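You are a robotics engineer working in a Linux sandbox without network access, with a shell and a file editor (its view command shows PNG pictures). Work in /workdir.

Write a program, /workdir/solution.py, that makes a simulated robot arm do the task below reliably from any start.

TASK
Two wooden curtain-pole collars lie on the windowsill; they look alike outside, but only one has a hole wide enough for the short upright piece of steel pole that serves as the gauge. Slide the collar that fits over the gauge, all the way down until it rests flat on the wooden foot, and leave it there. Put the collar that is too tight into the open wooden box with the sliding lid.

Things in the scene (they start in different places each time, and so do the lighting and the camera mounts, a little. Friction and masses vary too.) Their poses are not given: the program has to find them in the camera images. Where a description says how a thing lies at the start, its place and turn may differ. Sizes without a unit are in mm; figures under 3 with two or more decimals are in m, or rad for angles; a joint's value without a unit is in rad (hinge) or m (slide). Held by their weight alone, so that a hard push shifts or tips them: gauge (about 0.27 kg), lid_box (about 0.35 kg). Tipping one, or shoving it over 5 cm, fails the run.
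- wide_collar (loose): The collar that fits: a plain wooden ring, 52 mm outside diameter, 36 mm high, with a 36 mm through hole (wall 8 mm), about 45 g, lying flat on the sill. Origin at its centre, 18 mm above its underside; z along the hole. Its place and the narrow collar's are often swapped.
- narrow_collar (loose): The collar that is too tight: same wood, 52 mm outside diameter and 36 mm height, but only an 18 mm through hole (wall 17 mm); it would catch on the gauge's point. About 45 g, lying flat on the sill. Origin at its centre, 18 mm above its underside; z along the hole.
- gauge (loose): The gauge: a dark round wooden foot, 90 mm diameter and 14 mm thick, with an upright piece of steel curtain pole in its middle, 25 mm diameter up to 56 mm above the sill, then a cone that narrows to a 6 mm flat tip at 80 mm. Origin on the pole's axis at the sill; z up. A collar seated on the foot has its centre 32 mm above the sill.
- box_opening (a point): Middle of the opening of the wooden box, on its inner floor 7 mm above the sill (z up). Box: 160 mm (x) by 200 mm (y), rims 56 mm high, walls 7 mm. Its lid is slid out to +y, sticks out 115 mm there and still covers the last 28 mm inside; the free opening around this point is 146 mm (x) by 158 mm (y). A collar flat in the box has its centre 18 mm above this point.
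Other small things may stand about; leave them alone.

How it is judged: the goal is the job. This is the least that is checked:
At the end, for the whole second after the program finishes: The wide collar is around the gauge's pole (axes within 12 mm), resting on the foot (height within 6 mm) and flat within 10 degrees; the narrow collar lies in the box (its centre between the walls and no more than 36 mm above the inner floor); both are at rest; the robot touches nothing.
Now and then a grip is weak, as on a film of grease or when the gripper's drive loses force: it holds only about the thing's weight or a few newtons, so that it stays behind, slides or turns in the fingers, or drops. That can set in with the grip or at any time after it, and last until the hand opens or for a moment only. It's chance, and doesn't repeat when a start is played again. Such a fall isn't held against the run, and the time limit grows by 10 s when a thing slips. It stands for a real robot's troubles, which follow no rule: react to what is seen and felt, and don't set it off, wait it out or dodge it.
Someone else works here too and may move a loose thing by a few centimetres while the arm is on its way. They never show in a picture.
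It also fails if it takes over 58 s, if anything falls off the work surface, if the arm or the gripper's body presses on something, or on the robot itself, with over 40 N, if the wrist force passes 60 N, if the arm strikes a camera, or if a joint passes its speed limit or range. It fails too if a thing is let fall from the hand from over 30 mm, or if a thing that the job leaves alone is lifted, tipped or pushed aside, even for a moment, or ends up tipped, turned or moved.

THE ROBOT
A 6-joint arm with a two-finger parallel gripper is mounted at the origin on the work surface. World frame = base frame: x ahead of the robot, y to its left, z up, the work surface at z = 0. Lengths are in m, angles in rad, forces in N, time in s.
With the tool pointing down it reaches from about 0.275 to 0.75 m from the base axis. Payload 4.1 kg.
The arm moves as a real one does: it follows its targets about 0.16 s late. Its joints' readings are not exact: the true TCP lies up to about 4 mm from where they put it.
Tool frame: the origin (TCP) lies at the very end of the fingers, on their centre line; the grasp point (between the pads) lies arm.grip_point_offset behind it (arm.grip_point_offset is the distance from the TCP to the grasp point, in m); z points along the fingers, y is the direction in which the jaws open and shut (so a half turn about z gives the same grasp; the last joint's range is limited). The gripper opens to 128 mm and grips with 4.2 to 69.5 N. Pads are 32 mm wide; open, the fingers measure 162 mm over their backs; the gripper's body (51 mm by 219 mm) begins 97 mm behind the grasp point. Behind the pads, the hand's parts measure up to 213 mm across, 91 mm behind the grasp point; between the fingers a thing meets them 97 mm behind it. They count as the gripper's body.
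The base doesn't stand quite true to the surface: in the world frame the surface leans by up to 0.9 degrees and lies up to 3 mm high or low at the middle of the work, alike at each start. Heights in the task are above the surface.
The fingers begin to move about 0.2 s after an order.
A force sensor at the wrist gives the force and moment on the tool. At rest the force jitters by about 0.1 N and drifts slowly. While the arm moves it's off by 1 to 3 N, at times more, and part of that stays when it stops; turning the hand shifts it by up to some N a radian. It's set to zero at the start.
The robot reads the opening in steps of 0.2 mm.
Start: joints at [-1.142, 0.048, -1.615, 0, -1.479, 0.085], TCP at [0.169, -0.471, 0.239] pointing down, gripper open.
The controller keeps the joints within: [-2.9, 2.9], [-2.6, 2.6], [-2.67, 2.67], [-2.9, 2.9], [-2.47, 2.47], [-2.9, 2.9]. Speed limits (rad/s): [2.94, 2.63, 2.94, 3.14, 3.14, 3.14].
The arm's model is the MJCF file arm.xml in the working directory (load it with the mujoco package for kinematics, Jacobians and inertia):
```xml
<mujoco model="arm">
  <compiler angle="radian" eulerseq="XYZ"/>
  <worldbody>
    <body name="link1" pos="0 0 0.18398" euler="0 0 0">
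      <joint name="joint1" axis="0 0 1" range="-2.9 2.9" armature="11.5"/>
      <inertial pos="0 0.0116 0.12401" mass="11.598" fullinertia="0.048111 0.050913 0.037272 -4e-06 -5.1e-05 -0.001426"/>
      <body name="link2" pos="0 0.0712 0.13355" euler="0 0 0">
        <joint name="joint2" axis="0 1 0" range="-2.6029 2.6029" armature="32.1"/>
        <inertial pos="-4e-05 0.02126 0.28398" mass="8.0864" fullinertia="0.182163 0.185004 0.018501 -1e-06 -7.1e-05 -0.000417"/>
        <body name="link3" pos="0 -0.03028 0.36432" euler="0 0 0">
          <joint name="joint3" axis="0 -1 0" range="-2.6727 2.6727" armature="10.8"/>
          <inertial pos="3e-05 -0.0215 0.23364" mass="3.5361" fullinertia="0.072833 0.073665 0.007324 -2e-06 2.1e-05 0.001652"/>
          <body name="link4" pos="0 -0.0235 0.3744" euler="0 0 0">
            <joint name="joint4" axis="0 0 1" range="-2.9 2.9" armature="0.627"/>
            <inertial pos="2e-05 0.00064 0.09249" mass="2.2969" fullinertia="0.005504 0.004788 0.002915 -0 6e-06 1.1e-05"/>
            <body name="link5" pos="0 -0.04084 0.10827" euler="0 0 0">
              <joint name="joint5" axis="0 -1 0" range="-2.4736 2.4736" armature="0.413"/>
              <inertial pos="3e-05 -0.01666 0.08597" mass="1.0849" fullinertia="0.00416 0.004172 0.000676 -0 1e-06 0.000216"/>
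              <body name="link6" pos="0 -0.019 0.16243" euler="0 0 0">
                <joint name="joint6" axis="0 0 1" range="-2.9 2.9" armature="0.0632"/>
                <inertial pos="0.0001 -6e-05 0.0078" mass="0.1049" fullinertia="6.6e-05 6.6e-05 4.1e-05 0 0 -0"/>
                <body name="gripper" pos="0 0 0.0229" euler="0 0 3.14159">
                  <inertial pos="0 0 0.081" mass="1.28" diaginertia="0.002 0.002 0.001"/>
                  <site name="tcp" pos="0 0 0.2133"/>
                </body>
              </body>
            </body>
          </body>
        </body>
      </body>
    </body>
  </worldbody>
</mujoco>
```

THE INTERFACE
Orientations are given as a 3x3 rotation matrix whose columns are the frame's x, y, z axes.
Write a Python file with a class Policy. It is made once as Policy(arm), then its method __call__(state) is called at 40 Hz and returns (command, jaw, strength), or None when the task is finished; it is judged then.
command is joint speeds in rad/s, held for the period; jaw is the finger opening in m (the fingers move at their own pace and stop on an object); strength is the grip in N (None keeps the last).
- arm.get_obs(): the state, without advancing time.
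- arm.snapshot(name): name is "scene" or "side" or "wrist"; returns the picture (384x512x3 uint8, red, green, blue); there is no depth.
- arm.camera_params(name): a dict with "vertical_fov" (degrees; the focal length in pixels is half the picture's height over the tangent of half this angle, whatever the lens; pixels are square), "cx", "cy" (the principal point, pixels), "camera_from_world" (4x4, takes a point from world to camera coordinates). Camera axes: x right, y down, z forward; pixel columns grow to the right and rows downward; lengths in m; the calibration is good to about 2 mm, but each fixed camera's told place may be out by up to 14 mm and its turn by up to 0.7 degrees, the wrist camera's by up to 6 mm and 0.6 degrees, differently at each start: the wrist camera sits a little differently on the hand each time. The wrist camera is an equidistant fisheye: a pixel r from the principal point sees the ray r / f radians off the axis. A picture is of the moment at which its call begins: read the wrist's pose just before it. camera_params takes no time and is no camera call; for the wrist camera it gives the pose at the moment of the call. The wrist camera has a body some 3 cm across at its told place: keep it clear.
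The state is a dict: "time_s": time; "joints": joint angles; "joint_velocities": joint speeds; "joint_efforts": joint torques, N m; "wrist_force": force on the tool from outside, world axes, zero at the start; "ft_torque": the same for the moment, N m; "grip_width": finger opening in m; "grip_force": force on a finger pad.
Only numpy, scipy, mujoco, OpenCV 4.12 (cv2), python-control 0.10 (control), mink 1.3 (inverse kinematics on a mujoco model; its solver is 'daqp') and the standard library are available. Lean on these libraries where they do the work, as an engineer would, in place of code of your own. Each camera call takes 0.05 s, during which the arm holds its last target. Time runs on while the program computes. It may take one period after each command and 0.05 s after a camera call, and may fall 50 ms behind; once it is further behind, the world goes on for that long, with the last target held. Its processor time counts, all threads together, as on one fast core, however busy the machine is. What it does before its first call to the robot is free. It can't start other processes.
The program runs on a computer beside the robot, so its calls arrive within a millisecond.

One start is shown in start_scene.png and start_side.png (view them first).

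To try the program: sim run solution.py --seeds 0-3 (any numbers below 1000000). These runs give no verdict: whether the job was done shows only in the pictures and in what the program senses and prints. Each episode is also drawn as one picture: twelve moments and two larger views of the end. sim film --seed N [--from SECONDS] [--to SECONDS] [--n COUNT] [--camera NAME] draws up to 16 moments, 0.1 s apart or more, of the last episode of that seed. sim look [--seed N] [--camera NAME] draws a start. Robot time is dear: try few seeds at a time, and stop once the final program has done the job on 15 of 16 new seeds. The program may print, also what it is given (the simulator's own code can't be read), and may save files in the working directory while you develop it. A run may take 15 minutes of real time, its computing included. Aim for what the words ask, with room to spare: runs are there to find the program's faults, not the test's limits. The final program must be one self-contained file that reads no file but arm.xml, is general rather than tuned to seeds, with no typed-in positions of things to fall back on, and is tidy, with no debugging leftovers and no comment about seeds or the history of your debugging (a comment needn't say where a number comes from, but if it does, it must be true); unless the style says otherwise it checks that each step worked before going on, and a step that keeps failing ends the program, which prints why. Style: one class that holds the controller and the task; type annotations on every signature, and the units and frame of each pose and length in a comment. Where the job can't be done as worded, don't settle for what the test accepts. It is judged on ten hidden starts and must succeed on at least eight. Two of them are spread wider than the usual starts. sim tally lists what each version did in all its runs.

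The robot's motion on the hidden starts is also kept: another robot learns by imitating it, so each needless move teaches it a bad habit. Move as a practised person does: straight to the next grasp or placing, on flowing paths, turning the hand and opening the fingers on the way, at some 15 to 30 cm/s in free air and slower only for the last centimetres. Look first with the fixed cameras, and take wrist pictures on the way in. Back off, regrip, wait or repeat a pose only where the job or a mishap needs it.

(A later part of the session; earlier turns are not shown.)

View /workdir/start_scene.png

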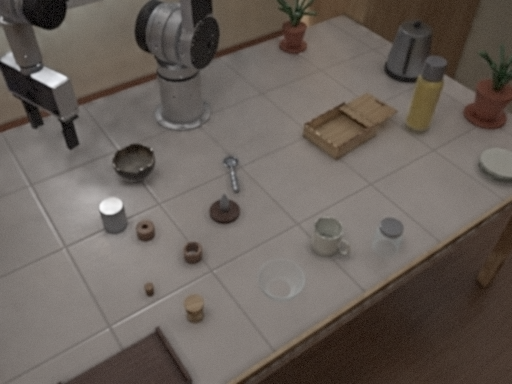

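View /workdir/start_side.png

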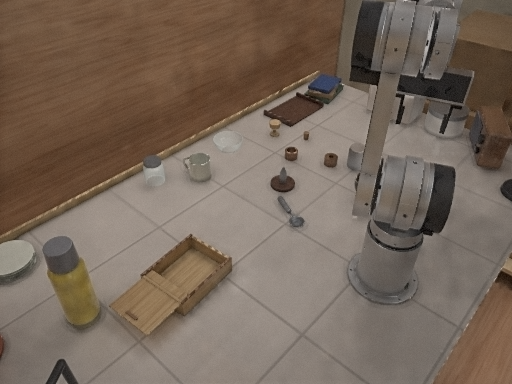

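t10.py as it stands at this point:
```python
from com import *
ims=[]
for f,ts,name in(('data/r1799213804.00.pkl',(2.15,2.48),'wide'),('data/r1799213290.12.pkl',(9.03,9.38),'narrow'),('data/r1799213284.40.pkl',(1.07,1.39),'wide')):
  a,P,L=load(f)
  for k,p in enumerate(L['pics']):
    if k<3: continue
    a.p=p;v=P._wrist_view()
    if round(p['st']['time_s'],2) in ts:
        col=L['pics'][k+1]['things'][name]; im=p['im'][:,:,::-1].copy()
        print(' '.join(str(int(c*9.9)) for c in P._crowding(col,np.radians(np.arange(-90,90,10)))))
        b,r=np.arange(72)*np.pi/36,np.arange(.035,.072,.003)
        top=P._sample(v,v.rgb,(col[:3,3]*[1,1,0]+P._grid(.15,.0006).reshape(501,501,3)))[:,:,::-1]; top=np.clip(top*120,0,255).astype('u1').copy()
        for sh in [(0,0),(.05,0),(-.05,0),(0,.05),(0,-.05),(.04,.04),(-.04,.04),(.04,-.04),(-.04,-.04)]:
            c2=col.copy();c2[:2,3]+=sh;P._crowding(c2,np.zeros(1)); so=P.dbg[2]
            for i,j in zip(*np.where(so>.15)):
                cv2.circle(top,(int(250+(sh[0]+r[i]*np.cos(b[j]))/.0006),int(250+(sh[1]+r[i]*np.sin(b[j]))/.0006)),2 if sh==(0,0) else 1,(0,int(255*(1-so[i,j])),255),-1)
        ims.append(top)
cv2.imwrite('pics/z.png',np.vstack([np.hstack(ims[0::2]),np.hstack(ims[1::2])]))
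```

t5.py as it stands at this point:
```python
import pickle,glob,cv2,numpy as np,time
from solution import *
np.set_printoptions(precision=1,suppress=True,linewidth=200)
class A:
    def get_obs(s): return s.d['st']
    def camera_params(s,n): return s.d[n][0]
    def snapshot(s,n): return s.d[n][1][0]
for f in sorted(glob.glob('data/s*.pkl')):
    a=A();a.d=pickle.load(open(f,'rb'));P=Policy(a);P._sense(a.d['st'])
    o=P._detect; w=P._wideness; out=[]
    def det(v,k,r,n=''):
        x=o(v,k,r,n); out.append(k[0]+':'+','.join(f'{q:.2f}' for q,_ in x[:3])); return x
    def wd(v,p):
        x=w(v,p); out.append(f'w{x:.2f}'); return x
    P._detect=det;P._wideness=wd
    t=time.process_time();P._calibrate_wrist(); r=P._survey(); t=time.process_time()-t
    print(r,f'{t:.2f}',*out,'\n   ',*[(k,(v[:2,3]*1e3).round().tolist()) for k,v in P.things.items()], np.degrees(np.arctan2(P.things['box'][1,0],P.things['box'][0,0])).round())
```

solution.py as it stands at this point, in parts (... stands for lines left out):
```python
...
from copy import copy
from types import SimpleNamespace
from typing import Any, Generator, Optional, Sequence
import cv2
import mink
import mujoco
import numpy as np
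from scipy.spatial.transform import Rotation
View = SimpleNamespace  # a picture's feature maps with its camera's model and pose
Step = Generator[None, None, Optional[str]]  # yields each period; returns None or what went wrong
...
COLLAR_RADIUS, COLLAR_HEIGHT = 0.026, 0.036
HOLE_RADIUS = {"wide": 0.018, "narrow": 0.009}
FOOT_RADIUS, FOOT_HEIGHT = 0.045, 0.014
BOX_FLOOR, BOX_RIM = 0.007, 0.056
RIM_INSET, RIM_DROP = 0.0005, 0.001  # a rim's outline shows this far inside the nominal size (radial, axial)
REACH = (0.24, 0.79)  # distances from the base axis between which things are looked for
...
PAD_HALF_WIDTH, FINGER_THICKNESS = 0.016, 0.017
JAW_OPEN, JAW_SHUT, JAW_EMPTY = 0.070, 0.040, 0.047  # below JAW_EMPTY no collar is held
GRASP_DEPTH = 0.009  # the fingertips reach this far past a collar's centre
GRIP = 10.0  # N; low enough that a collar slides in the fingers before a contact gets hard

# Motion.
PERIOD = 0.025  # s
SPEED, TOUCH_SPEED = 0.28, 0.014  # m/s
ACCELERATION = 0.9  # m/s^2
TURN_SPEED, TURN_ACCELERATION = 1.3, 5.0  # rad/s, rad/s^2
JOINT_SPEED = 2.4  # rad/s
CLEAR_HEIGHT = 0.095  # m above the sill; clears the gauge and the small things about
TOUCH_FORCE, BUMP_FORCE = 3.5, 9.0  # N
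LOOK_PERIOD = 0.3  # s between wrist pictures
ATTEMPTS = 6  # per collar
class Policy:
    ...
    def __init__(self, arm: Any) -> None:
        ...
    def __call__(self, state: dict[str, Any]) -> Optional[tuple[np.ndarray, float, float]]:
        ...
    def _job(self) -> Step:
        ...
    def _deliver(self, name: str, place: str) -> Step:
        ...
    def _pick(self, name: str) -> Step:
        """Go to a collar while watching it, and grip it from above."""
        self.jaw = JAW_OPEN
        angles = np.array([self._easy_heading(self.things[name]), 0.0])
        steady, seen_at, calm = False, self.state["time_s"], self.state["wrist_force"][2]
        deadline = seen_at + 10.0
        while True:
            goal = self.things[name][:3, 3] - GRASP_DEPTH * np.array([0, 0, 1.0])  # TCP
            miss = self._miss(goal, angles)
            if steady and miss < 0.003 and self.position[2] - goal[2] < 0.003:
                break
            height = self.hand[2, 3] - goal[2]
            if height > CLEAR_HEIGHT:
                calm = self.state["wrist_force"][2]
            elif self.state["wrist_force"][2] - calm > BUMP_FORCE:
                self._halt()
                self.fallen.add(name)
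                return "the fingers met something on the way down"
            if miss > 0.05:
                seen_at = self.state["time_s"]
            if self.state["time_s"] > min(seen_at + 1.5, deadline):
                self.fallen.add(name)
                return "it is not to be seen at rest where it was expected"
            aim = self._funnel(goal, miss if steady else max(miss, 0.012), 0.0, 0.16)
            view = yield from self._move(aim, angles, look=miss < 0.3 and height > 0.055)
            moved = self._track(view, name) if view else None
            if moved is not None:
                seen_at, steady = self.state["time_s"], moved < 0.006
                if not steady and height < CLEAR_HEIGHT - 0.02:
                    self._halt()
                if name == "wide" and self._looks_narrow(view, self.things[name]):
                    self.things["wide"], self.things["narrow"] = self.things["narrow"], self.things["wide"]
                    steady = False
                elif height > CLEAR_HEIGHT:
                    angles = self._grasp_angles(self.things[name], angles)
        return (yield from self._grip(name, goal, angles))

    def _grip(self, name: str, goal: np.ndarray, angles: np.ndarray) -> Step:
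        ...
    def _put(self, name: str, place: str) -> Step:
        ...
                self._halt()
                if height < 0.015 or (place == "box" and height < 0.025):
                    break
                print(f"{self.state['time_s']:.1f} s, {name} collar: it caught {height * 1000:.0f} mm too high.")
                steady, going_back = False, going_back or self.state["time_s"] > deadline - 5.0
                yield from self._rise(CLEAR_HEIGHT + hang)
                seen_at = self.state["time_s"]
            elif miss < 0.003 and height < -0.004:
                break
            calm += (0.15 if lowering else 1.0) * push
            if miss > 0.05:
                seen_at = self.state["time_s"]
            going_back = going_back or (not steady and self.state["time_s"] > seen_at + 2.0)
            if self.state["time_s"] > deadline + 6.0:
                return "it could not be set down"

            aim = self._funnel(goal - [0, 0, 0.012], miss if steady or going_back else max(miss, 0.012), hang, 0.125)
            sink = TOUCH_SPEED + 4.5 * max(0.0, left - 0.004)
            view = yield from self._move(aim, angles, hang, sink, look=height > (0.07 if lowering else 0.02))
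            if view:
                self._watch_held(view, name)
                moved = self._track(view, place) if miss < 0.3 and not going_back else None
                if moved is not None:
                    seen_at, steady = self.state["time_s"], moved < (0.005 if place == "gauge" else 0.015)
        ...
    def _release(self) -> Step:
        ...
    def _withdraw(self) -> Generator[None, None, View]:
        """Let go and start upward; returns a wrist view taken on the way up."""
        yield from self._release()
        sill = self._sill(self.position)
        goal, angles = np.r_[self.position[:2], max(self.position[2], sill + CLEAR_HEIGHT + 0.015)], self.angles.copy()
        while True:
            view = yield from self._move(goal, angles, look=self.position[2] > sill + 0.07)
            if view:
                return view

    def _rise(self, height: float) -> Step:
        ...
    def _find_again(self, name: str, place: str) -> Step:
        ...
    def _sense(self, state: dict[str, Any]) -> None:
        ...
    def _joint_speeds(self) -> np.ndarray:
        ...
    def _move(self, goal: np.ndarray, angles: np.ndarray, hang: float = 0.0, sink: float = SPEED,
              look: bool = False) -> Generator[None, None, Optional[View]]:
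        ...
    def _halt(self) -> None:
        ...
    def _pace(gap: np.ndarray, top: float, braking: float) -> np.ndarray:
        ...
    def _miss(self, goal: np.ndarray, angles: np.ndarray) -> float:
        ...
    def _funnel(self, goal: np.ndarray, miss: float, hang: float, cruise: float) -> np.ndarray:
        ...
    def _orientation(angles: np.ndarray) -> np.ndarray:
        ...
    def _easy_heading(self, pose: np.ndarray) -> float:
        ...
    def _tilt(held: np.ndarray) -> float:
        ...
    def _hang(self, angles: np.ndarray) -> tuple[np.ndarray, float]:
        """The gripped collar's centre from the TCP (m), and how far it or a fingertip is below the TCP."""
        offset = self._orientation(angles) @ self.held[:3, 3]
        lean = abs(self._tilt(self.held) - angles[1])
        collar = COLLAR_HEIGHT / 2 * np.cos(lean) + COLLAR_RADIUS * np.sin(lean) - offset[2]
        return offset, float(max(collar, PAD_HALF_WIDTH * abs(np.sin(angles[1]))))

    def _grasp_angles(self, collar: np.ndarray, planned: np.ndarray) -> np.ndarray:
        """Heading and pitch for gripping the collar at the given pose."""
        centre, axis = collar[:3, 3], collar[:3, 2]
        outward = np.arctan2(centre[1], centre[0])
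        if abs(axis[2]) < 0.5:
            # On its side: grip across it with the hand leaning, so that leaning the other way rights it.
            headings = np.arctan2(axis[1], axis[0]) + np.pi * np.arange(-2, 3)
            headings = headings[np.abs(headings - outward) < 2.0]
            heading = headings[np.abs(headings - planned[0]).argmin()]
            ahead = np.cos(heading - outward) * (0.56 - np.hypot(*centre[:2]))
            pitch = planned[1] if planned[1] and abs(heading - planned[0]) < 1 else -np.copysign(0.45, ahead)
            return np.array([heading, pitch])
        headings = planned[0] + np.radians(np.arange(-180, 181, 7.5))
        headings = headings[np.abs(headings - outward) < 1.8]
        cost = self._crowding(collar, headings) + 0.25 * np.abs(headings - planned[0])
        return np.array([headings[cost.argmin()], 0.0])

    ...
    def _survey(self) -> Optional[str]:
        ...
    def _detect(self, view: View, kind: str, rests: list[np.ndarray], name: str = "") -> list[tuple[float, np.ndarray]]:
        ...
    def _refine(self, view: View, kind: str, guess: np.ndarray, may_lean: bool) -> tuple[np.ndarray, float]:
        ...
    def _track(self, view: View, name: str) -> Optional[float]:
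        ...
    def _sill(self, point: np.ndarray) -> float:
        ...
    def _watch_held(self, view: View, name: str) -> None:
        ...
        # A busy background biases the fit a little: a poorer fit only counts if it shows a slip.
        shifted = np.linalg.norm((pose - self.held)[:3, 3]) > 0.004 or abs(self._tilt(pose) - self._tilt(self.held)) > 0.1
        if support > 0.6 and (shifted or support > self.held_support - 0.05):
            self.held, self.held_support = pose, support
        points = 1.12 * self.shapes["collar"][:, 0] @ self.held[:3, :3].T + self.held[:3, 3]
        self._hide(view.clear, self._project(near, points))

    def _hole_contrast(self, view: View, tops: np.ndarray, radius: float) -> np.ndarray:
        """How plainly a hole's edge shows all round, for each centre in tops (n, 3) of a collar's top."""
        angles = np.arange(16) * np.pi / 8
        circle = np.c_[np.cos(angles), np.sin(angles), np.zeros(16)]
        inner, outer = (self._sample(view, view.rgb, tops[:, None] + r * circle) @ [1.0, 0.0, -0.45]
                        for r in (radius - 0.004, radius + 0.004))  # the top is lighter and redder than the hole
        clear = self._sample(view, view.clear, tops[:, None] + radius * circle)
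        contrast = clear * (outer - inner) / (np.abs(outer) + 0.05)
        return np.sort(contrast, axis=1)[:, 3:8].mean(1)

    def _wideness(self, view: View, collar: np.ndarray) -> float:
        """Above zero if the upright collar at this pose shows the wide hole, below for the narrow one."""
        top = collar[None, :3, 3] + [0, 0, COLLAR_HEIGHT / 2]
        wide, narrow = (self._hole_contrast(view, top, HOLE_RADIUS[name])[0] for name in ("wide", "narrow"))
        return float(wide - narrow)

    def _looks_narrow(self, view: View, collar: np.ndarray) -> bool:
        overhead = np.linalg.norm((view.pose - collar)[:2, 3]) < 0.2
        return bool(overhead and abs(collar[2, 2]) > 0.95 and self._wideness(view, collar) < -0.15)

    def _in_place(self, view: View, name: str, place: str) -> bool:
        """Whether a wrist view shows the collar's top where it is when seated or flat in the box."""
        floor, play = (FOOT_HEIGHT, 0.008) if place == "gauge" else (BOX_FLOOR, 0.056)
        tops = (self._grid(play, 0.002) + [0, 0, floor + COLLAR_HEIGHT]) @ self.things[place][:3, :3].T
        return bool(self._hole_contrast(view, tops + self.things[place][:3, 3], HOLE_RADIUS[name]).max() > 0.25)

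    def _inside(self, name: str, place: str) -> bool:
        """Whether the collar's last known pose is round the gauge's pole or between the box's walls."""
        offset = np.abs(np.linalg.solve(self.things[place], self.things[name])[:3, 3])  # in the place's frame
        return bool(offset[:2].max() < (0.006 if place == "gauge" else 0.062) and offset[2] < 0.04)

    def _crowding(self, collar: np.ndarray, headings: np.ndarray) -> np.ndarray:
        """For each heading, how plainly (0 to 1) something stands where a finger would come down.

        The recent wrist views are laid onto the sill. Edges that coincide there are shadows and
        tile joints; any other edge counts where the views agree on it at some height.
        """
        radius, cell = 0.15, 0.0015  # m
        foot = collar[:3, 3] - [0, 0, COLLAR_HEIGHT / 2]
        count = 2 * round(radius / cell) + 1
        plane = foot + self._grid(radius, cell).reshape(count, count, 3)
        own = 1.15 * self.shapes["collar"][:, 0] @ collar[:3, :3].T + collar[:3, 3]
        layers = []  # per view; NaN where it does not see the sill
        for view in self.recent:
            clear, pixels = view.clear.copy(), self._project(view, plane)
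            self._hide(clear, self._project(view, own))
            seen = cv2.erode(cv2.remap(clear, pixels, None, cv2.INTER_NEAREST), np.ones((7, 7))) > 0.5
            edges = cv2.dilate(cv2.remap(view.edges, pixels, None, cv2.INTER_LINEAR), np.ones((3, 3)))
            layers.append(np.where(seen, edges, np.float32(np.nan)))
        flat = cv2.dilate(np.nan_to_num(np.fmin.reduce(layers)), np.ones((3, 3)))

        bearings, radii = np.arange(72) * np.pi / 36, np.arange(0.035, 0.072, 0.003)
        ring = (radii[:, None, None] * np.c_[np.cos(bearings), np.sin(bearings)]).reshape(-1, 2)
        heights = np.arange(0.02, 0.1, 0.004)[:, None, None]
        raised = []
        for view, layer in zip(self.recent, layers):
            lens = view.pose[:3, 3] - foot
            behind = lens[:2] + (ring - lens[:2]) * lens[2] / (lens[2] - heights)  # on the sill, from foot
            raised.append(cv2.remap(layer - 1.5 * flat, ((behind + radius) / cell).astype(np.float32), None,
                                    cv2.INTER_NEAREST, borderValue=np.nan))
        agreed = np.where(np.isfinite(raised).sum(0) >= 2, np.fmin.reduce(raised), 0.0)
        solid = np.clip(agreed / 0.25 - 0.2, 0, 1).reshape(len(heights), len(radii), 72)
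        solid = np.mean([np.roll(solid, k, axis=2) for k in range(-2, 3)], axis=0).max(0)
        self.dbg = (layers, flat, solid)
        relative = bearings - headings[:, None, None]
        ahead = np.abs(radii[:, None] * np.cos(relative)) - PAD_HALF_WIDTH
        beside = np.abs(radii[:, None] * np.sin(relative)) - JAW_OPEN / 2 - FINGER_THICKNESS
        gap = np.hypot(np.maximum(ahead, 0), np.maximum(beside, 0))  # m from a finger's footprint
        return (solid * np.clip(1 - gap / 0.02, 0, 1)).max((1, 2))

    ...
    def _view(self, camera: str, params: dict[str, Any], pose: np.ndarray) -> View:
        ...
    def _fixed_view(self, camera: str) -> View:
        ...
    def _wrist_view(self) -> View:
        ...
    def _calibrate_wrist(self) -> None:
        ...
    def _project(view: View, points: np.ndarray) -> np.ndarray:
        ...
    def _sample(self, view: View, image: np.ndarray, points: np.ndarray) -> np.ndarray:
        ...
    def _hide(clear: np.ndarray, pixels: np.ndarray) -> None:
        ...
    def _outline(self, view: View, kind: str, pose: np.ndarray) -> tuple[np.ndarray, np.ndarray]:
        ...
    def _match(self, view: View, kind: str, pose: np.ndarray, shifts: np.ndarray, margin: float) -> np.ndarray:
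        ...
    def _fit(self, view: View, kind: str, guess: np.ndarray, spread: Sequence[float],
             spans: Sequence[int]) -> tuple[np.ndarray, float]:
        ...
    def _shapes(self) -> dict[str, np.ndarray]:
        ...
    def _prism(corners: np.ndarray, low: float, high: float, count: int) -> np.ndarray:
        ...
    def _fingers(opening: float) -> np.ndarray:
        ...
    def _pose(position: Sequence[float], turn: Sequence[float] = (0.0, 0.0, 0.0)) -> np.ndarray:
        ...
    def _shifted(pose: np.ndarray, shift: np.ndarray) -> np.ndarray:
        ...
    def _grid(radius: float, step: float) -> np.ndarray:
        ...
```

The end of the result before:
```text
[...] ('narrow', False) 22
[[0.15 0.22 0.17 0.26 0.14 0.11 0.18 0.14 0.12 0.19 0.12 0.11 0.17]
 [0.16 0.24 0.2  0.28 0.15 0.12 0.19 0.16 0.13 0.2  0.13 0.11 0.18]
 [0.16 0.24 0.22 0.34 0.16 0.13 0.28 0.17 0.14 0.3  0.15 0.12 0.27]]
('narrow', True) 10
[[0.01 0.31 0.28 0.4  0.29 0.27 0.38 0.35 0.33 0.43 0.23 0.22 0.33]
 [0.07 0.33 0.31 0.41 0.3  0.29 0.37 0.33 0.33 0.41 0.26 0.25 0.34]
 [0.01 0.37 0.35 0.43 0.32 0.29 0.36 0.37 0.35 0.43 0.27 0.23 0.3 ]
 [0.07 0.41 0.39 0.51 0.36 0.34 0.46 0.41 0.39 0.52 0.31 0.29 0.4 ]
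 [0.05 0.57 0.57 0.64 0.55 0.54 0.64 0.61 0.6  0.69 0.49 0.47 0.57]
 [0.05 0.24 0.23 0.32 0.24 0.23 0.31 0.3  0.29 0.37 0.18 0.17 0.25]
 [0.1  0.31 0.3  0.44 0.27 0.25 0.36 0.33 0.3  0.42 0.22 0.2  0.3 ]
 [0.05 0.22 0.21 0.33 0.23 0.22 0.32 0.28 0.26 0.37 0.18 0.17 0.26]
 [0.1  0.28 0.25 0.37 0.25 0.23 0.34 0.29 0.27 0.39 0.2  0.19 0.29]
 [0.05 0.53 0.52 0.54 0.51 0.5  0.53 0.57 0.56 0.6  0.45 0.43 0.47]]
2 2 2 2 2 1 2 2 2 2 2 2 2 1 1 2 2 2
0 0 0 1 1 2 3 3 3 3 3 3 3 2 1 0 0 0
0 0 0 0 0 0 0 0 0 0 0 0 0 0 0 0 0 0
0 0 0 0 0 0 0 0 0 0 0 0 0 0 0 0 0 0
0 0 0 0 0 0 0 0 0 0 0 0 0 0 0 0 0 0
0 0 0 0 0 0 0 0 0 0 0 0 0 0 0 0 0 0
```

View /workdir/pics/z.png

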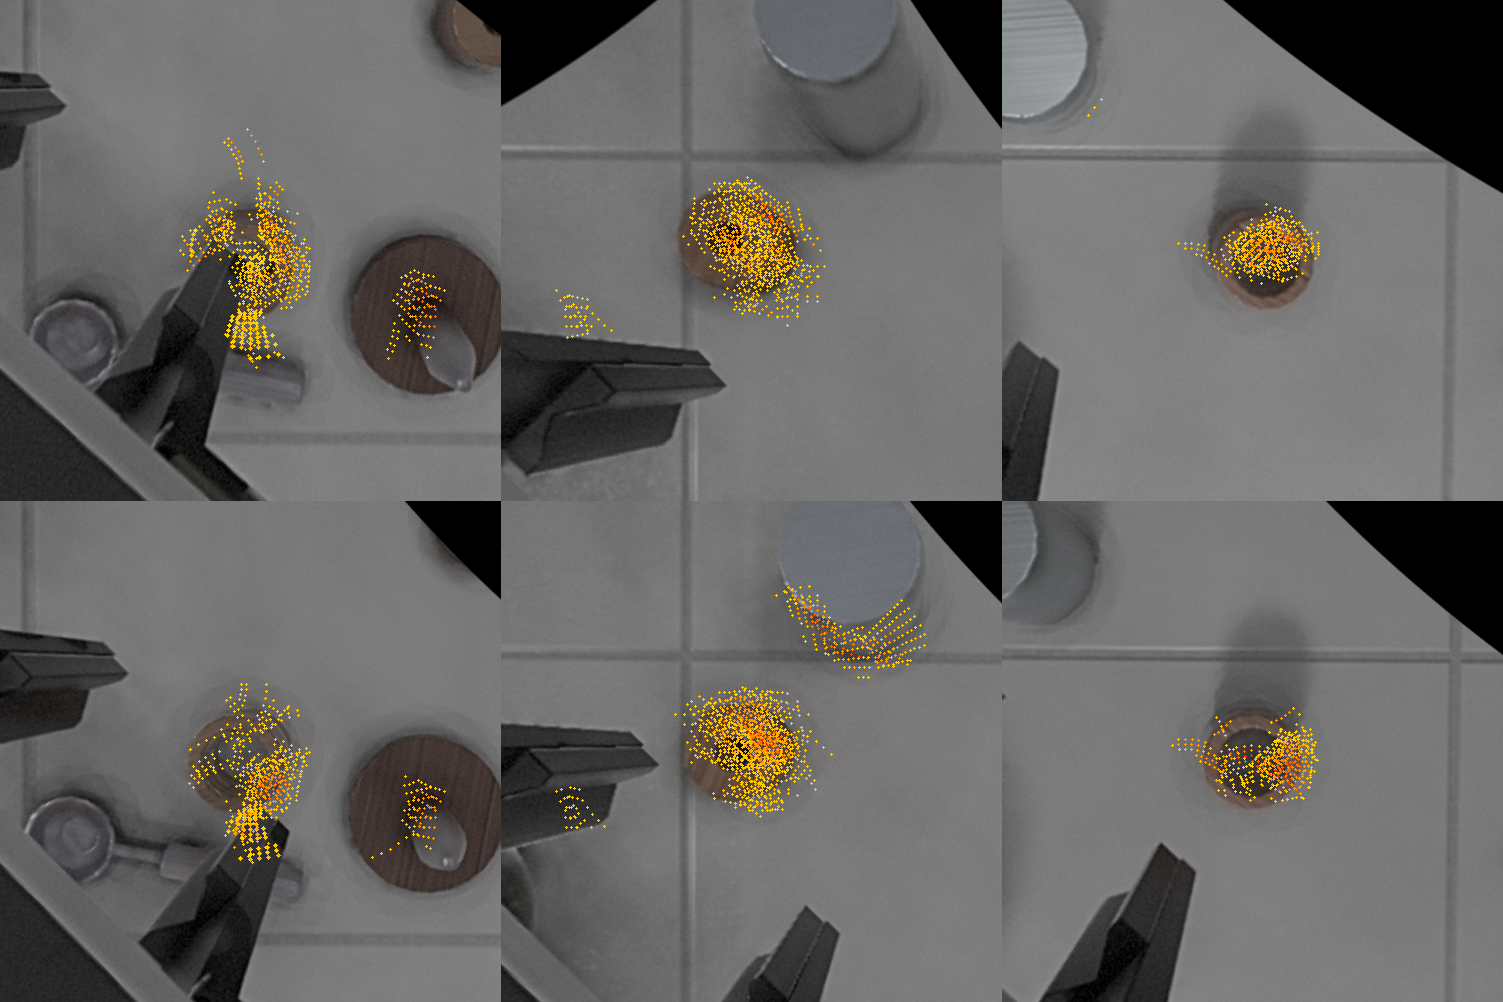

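```bash
cd /workdir; python3 - <<'E'
s=open('solution.py').read()
def rep(a,b):
    global s
    assert s.count(a)==1,(s.count(a),a); s=s.replace(a,b)
a=s.index("    def _hole_contrast"); b=s.index("    def _looks_narrow")
s=s[:a]+'''    def _hole_contrast(self, view: View, tops: np.ndarray, name: str) -> np.ndarray:
        """How plainly the named collar's hole shows all round, for each centre in tops (n, 3) of its top."""
        angles = np.arange(16) * np.pi / 8
        circle = np.c_[np.cos(angles), np.sin(angles), np.zeros(16)]
        radius, margin = HOLE_RADIUS[name], 0.0025 if view.fisheye else 0.004
        colour = [1.0, 0.0, -0.6 if name == "wide" else 0.0]  # the narrow hole is dark, the wide one dark or grey
        inner, outer = (self._sample(view, view.rgb, tops[:, None] + r * circle) @ colour
                        for r in (radius - margin, radius + margin))
        clear = self._sample(view, view.clear, tops[:, None] + radius * circle)
        return np.sort(clear * (outer - inner) / (np.abs(outer) + 0.05), axis=1)[:, 1:8].mean(1)

    def _wideness(self, view: View, collar: np.ndarray) -> float:
        """Above zero if the upright collar at this pose shows the wide hole, below for the narrow one."""
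        top = collar[None, :3, 3] + [0, 0, COLLAR_HEIGHT / 2]
        return float(self._hole_contrast(view, top, "wide")[0] - self._hole_contrast(view, top, "narrow")[0])

'''+s[b:]
rep('''        floor, play = (FOOT_HEIGHT, 0.008) if place == "gauge" else (BOX_FLOOR, 0.056)
        tops = (self._grid(play, 0.002) + [0, 0, floor + COLLAR_HEIGHT]) @ self.things[place][:3, :3].T
        return bool(self._hole_contrast(view, tops + self.things[place][:3, 3], HOLE_RADIUS[name]).max() > 0.25)
''','''        floor, play, plain = (FOOT_HEIGHT, 0.008, 0.15) if place == "gauge" else (BOX_FLOOR, 0.056, 0.2)
        tops = (self._grid(play, 0.002) + [0, 0, floor + COLLAR_HEIGHT]) @ self.things[place][:3, :3].T
        return bool(self._hole_contrast(view, tops + self.things[place][:3, 3], name).max() > plain)
''')
rep("look=self.position[2] > sill + 0.07)","look=self.position[2] > sill + 0.08)")
a=s.index("        The recent wrist views are laid"); b=s.index("        relative = bearings - headings")
s=s[:a]+'''        The recent wrist views are laid onto the sill. Low things show there by their tone. Tall ones
        may be as grey as the sill: they show as edges on which the views agree above it but not on it.
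        """
        radius, cell = 0.15, 0.0015  # m
        foot = collar[:3, 3] - [0, 0, COLLAR_HEIGHT / 2]
        count = 2 * round(radius / cell) + 1
        plane = foot + self._grid(radius, cell).reshape(count, count, 3)
        bearings, radii = np.arange(72) * np.pi / 36, np.arange(0.035, 0.072, 0.003)
        ring = (radii[:, None, None] * np.c_[np.cos(bearings), np.sin(bearings), np.zeros(72)]).reshape(-1, 3)
        own = 1.15 * self.shapes["collar"][:, 0] @ collar[:3, :3].T + collar[:3, 3]
        layers, tones = [], []  # per view; NaN where it does not see the sill
        for view in self.recent:
            clear, pixels = view.clear.copy(), self._project(view, plane)
            self._hide(clear, self._project(view, own))
            seen = cv2.erode(cv2.remap(clear, pixels, None, cv2.INTER_NEAREST), np.ones((7, 7))) > 0.5
            edges = cv2.dilate(cv2.remap(view.edges, pixels, None, cv2.INTER_LINEAR), np.ones((3, 3)))
            layers.append(np.where(seen, edges, np.float32(np.nan)))
            pale, shown = (self._sample(view, layer, foot + ring[None])[0] for layer in (view.pale, clear))
            usual = np.percentile(pale[shown > 0.99], 70) if (shown > 0.99).any() else 1.0
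            tones.append(np.where(shown > 0.99, np.abs(pale - usual) / max(usual, 0.3), np.nan))
        low = np.clip(2 * (np.nan_to_num(np.fmin.reduce(tones)) - 0.25), 0, 0.8)

        flat = cv2.dilate(np.nan_to_num(np.fmin.reduce(layers)), np.ones((3, 3)))
        heights = np.arange(0.02, 0.1, 0.004)[:, None, None]
        raised = []
        for view, layer in zip(self.recent, layers):
            lens = view.pose[:3, 3] - foot
            behind = (lens + (ring - lens) * lens[2] / (lens[2] - heights))[..., :2]  # on the sill, from foot
            raised.append(cv2.remap(layer - 1.5 * flat, ((behind + radius) / cell).astype(np.float32), None,
                                    cv2.INTER_NEAREST, borderValue=np.nan))
        votes, ranked = np.isfinite(raised).sum(0), np.sort(raised, axis=0)
        agreed = np.select([votes >= 4, votes >= 2], [ranked[min(1, len(ranked) - 1)], ranked[0]])
        solid = np.vstack([low, np.clip(agreed / 0.25 - 0.2, 0, 1)]).reshape(-1, len(radii), 72)
        solid = np.mean([np.roll(solid, k, axis=2) for k in range(-2, 3)], axis=0).max(0)
        self.dbg = (layers, flat, solid)

'''+s[b:]
rep('''                elif height > CLEAR_HEIGHT:
                    angles = self._grasp_angles(self.things[name], angles)''','''                elif height > CLEAR_HEIGHT - 0.01:
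                    angles = self._grasp_angles(self.things[name], angles, 0.1 if miss > 0.04 else 0.3)''')
rep('''planned: np.ndarray) -> np.ndarray:
        """Heading and pitch for gripping the collar at the given pose."""''','''planned: np.ndarray, reluctance: float) -> np.ndarray:
        """Heading and pitch for gripping the collar at the given pose.

        The planned heading is kept unless another is less crowded by more than reluctance.
        """''')
rep('''        cost = self._crowding(collar, headings) + 0.25 * np.abs(headings - planned[0])
''','''        turn = np.abs(headings - planned[0])
        cost = self._crowding(collar, headings) + 0.12 * turn + reluctance * (turn > 0.01)
''')
rep("SPEED, TOUCH_SPEED = 0.28, 0.014","SPEED, TOUCH_SPEED = 0.28, 0.02")
rep("height < -0.004:","height < -0.007:")
rep("goal - [0, 0, 0.012]","goal - [0, 0, 0.014]")
rep("left - 0.004)","left - 0.003)")
open('solution.py','w').write(s)
E
python3 t10.py;  OMP_NUM_THREADS=1 python3 t5.py | grep None | sed 's/.*c:[^ ]* w/w/'
cat > inject.py <<'E'

_Dev = Policy
class Policy(_Dev):
    """fault injection: DROPS = {collar: seconds after grip}; LAY = collars to lay on their side first"""
    def _put(s, name, place):
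        if name in LAY:
            LAY.remove(name); src=s.things[name][:3,3].copy(); h=np.arctan2(src[1],src[0])+LAYH
            for goal,ang in ((src+[0,0,.11],np.array([h,1.05])),(src+[0,0,.0075],np.array([h,1.05]))):
                while np.linalg.norm(goal-s.position)+.04*np.linalg.norm(ang-s.angles)>.002: yield from s._move(goal,ang)
            for _ in range(10): yield from s._move(goal,ang)
            s.fallen.add(name); s.things[name]=s.hand@s.held
            return 'INJECT laid down'
        if name in DROPS: s.drop_at=s.state['time_s']+DROPS.pop(name)
        return (yield from _Dev._put(s,name,place))
    def __call__(s, st):
        r=_Dev.__call__(s,st)
        if r is not None and 0<=st['time_s']-getattr(s,'drop_at',-9)<.13: r=(r[0],.058,r[2])
        return r
E
mk(){ cat solution.py devlog.py inject.py > dev.py; echo "$1" >> dev.py; }; mk 'DROPS={"wide":0.8,"narrow":1.0};LAY=[];LAYH=0'; sim run dev.py --seeds 7-10
```

View /workdir/pics/z.png

```text
2 2 2 2 2 1 3 3 3 3 3 3 2 1 1 2 2 2
1 1 1 1 1 2 3 3 3 3 3 3 3 2 1 0 0 1
0 0 0 0 0 0 0 0 0 0 0 0 0 0 0 0 0 0
0 0 0 0 0 0 0 0 0 0 0 0 0 0 0 0 0 0
0 0 0 0 0 0 0 0 0 0 1 1 1 1 1 1 0 0
0 0 0 0 0 0 0 0 0 0 0 0 0 0 0 0 0 0
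w0.06 w0.12 w-0.30 w-0.50 
w0.02 w0.09 w-0.42 w-0.43 
w-0.62 w-0.34 w-0.04 w0.05 
w-0.49 w-0.50 w0.16 w0.08 
w-0.34 w-0.60 w0.15 w0.16 
w0.19 w0.10 w-0.43 w-0.42 
w-0.40 w-0.30 w0.06 w0.08 
w0.17 w0.18 w-0.40 w-0.40 
w0.11 w0.08 w-0.29 w-0.34 
w0.17 w0.11 w-0.41 w-0.46 
w0.16 w0.11 w-0.37 w-0.42 
w0.20 w0.19 w-0.57 w-0.50 
seed 7: stopped at 21.16 s: the force at the wrist passed 60 N (21.16 s, 0.45 s of it while the program computed)
  peaks (forces smoothed over 0.04 s; joint_speed as a share of its limit): {'wrist_N': 60.6, 'joint_speed': 0.85}
  printed:
    5.0 s, wide collar: it slipped out of the fingers.
    5.31 in_place wide [0.05] False
    5.36 in_place wide [0.04] False
    9.83 halt: ref-hand -4.5 bottom over sill 9.8
    9.8 s, wide collar: it was set back on the sill for a better grip.
    10.48 in_place wide [-0.01] False
    10.78 in_place wide [-0.01] False
    15.11 halt: ref-hand -3.7 bottom over sill 10.8
    15.78 in_place wide [0.2] True
    19.8 s, narrow collar: it slipped out of the fingers.
    20.11 in_place narrow [0.05] False
    20.16 in_place narrow [0.04] False
    21.15 halt: ref-hand -21.2 bottom over sill 39.9
    21.1 s, narrow collar: the fingers met something on the way down.
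seed 8: ran (44.22 s, 1.07 s of it while the program computed)
  peaks (forces smoothed over 0.04 s; joint_speed as a share of its limit): {'wrist_N': 18.61, 'joint_speed': 0.78}; upsets: ['wide_collar was moved 16 mm at 1.7 s']
  printed:
    5.2 s, wide collar: it slipped out of the fingers.
    5.58 in_place wide [0.07] False
    5.62 in_place wide [0.07] False
    9.68 halt: ref-hand -6.1 bottom over sill 15.5
    9.7 s, wide collar: it was set back on the sill for a better grip.
    10.31 in_place wide [0.] False
    10.61 in_place wide [-0.01] False
    14.63 halt: ref-hand -3.7 bottom over sill 10.9
    15.33 in_place wide [0.22] True
    19.2 s, narrow collar: it slipped out of the fingers.
    19.56 in_place narrow [0.03] False
    19.61 in_place narrow [0.04] False
    22.5 s, narrow collar: it is not to be seen at rest where it was expected.
    22.62 in_place narrow [0.09] False
    22.72 in_place narrow [0.1] False
    25.9 s, narrow collar: it is not to be seen at rest where it was expected.
    25.88 in_place narrow [0.09] False
    26.11 in_place narrow [0.11] False
    28.9 s, narrow collar: the fingers did not shut on it.
    29.71 in_place narrow [0.18] False
    30.01 in_place narrow [0.18] False
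    35.67 halt: ref-hand -4.6 bottom over sill 11.4
    35.7 s, narrow collar: it was set back on the sill for a better grip.
    36.32 in_place narrow [0.] False
    36.62 in_place narrow [0.] False
    41.94 halt: ref-hand -3.8 bottom over sill -1.0
    42.67 in_place narrow [0.32] True
    Done: both collars are in place.
    data/r1799213986.19.pkl
seed 9: ran (24.32 s, 0.34 s of it while the program computed)
  peaks (forces smoothed over 0.04 s; joint_speed as a share of its limit): {'wrist_N': 17.66, 'joint_speed': 0.26}; upsets: ['wide_collar was moved 22 mm at 2.1 s']
  printed:
    5.2 s, wide collar: it slipped out of the fingers.
    5.57 in_place wide [0.04] False
    5.62 in_place wide [0.03] False
    10.59 halt: ref-hand -4.0 bottom over sill 12.5
    11.27 in_place wide [0.24] True
    15.7 s, narrow collar: it slipped out of the fingers.
    16.02 in_place narrow [0.] False
    16.07 in_place narrow [0.] False
    22.07 halt: ref-hand -3.7 bottom over sill 3.5
    22.77 in_place narrow [0.26] True
    Done: both collars are in place.
    data/r1799213954.84.pkl
seed 10: ran (26.33 s, 0.56 s of it while the program computed)
  peaks (forces smoothed over 0.04 s; joint_speed as a share of its limit): {'wrist_N': 18.52, 'joint_speed': 0.54}
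  printed:
    4.7 s, wide collar: it slipped out of the fingers.
    5.03 in_place wide [0.04] False
    5.08 in_place wide [0.03] False
    9.73 halt: ref-hand -4.2 bottom over sill 8.9
    9.7 s, wide collar: it was set back on the sill for a better grip.
    10.43 in_place wide [0.03] False
    10.73 in_place wide [0.02] False
    14.91 halt: ref-hand -3.6 bottom over sill 9.6
    15.58 in_place wide [0.25] True
    19.0 s, narrow collar: it slipped out of the fingers.
    19.36 in_place narrow [0.08] False
    19.41 in_place narrow [0.08] False
    24.06 halt: ref-hand -3.9 bottom over sill 2.5
    24.76 in_place narrow [0.33] True
    Done: both collars are in place.
    data/r1799213943.53.pkl
seed 7 drawn, picture: /workdir/pics/film_22_7.png
seed 8 drawn, picture: /workdir/pics/film_22_8.png
seed 9 drawn, picture: /workdir/pics/film_22_9.png
seed 10 drawn, picture: /workdir/pics/film_22_10.png
4 run
```

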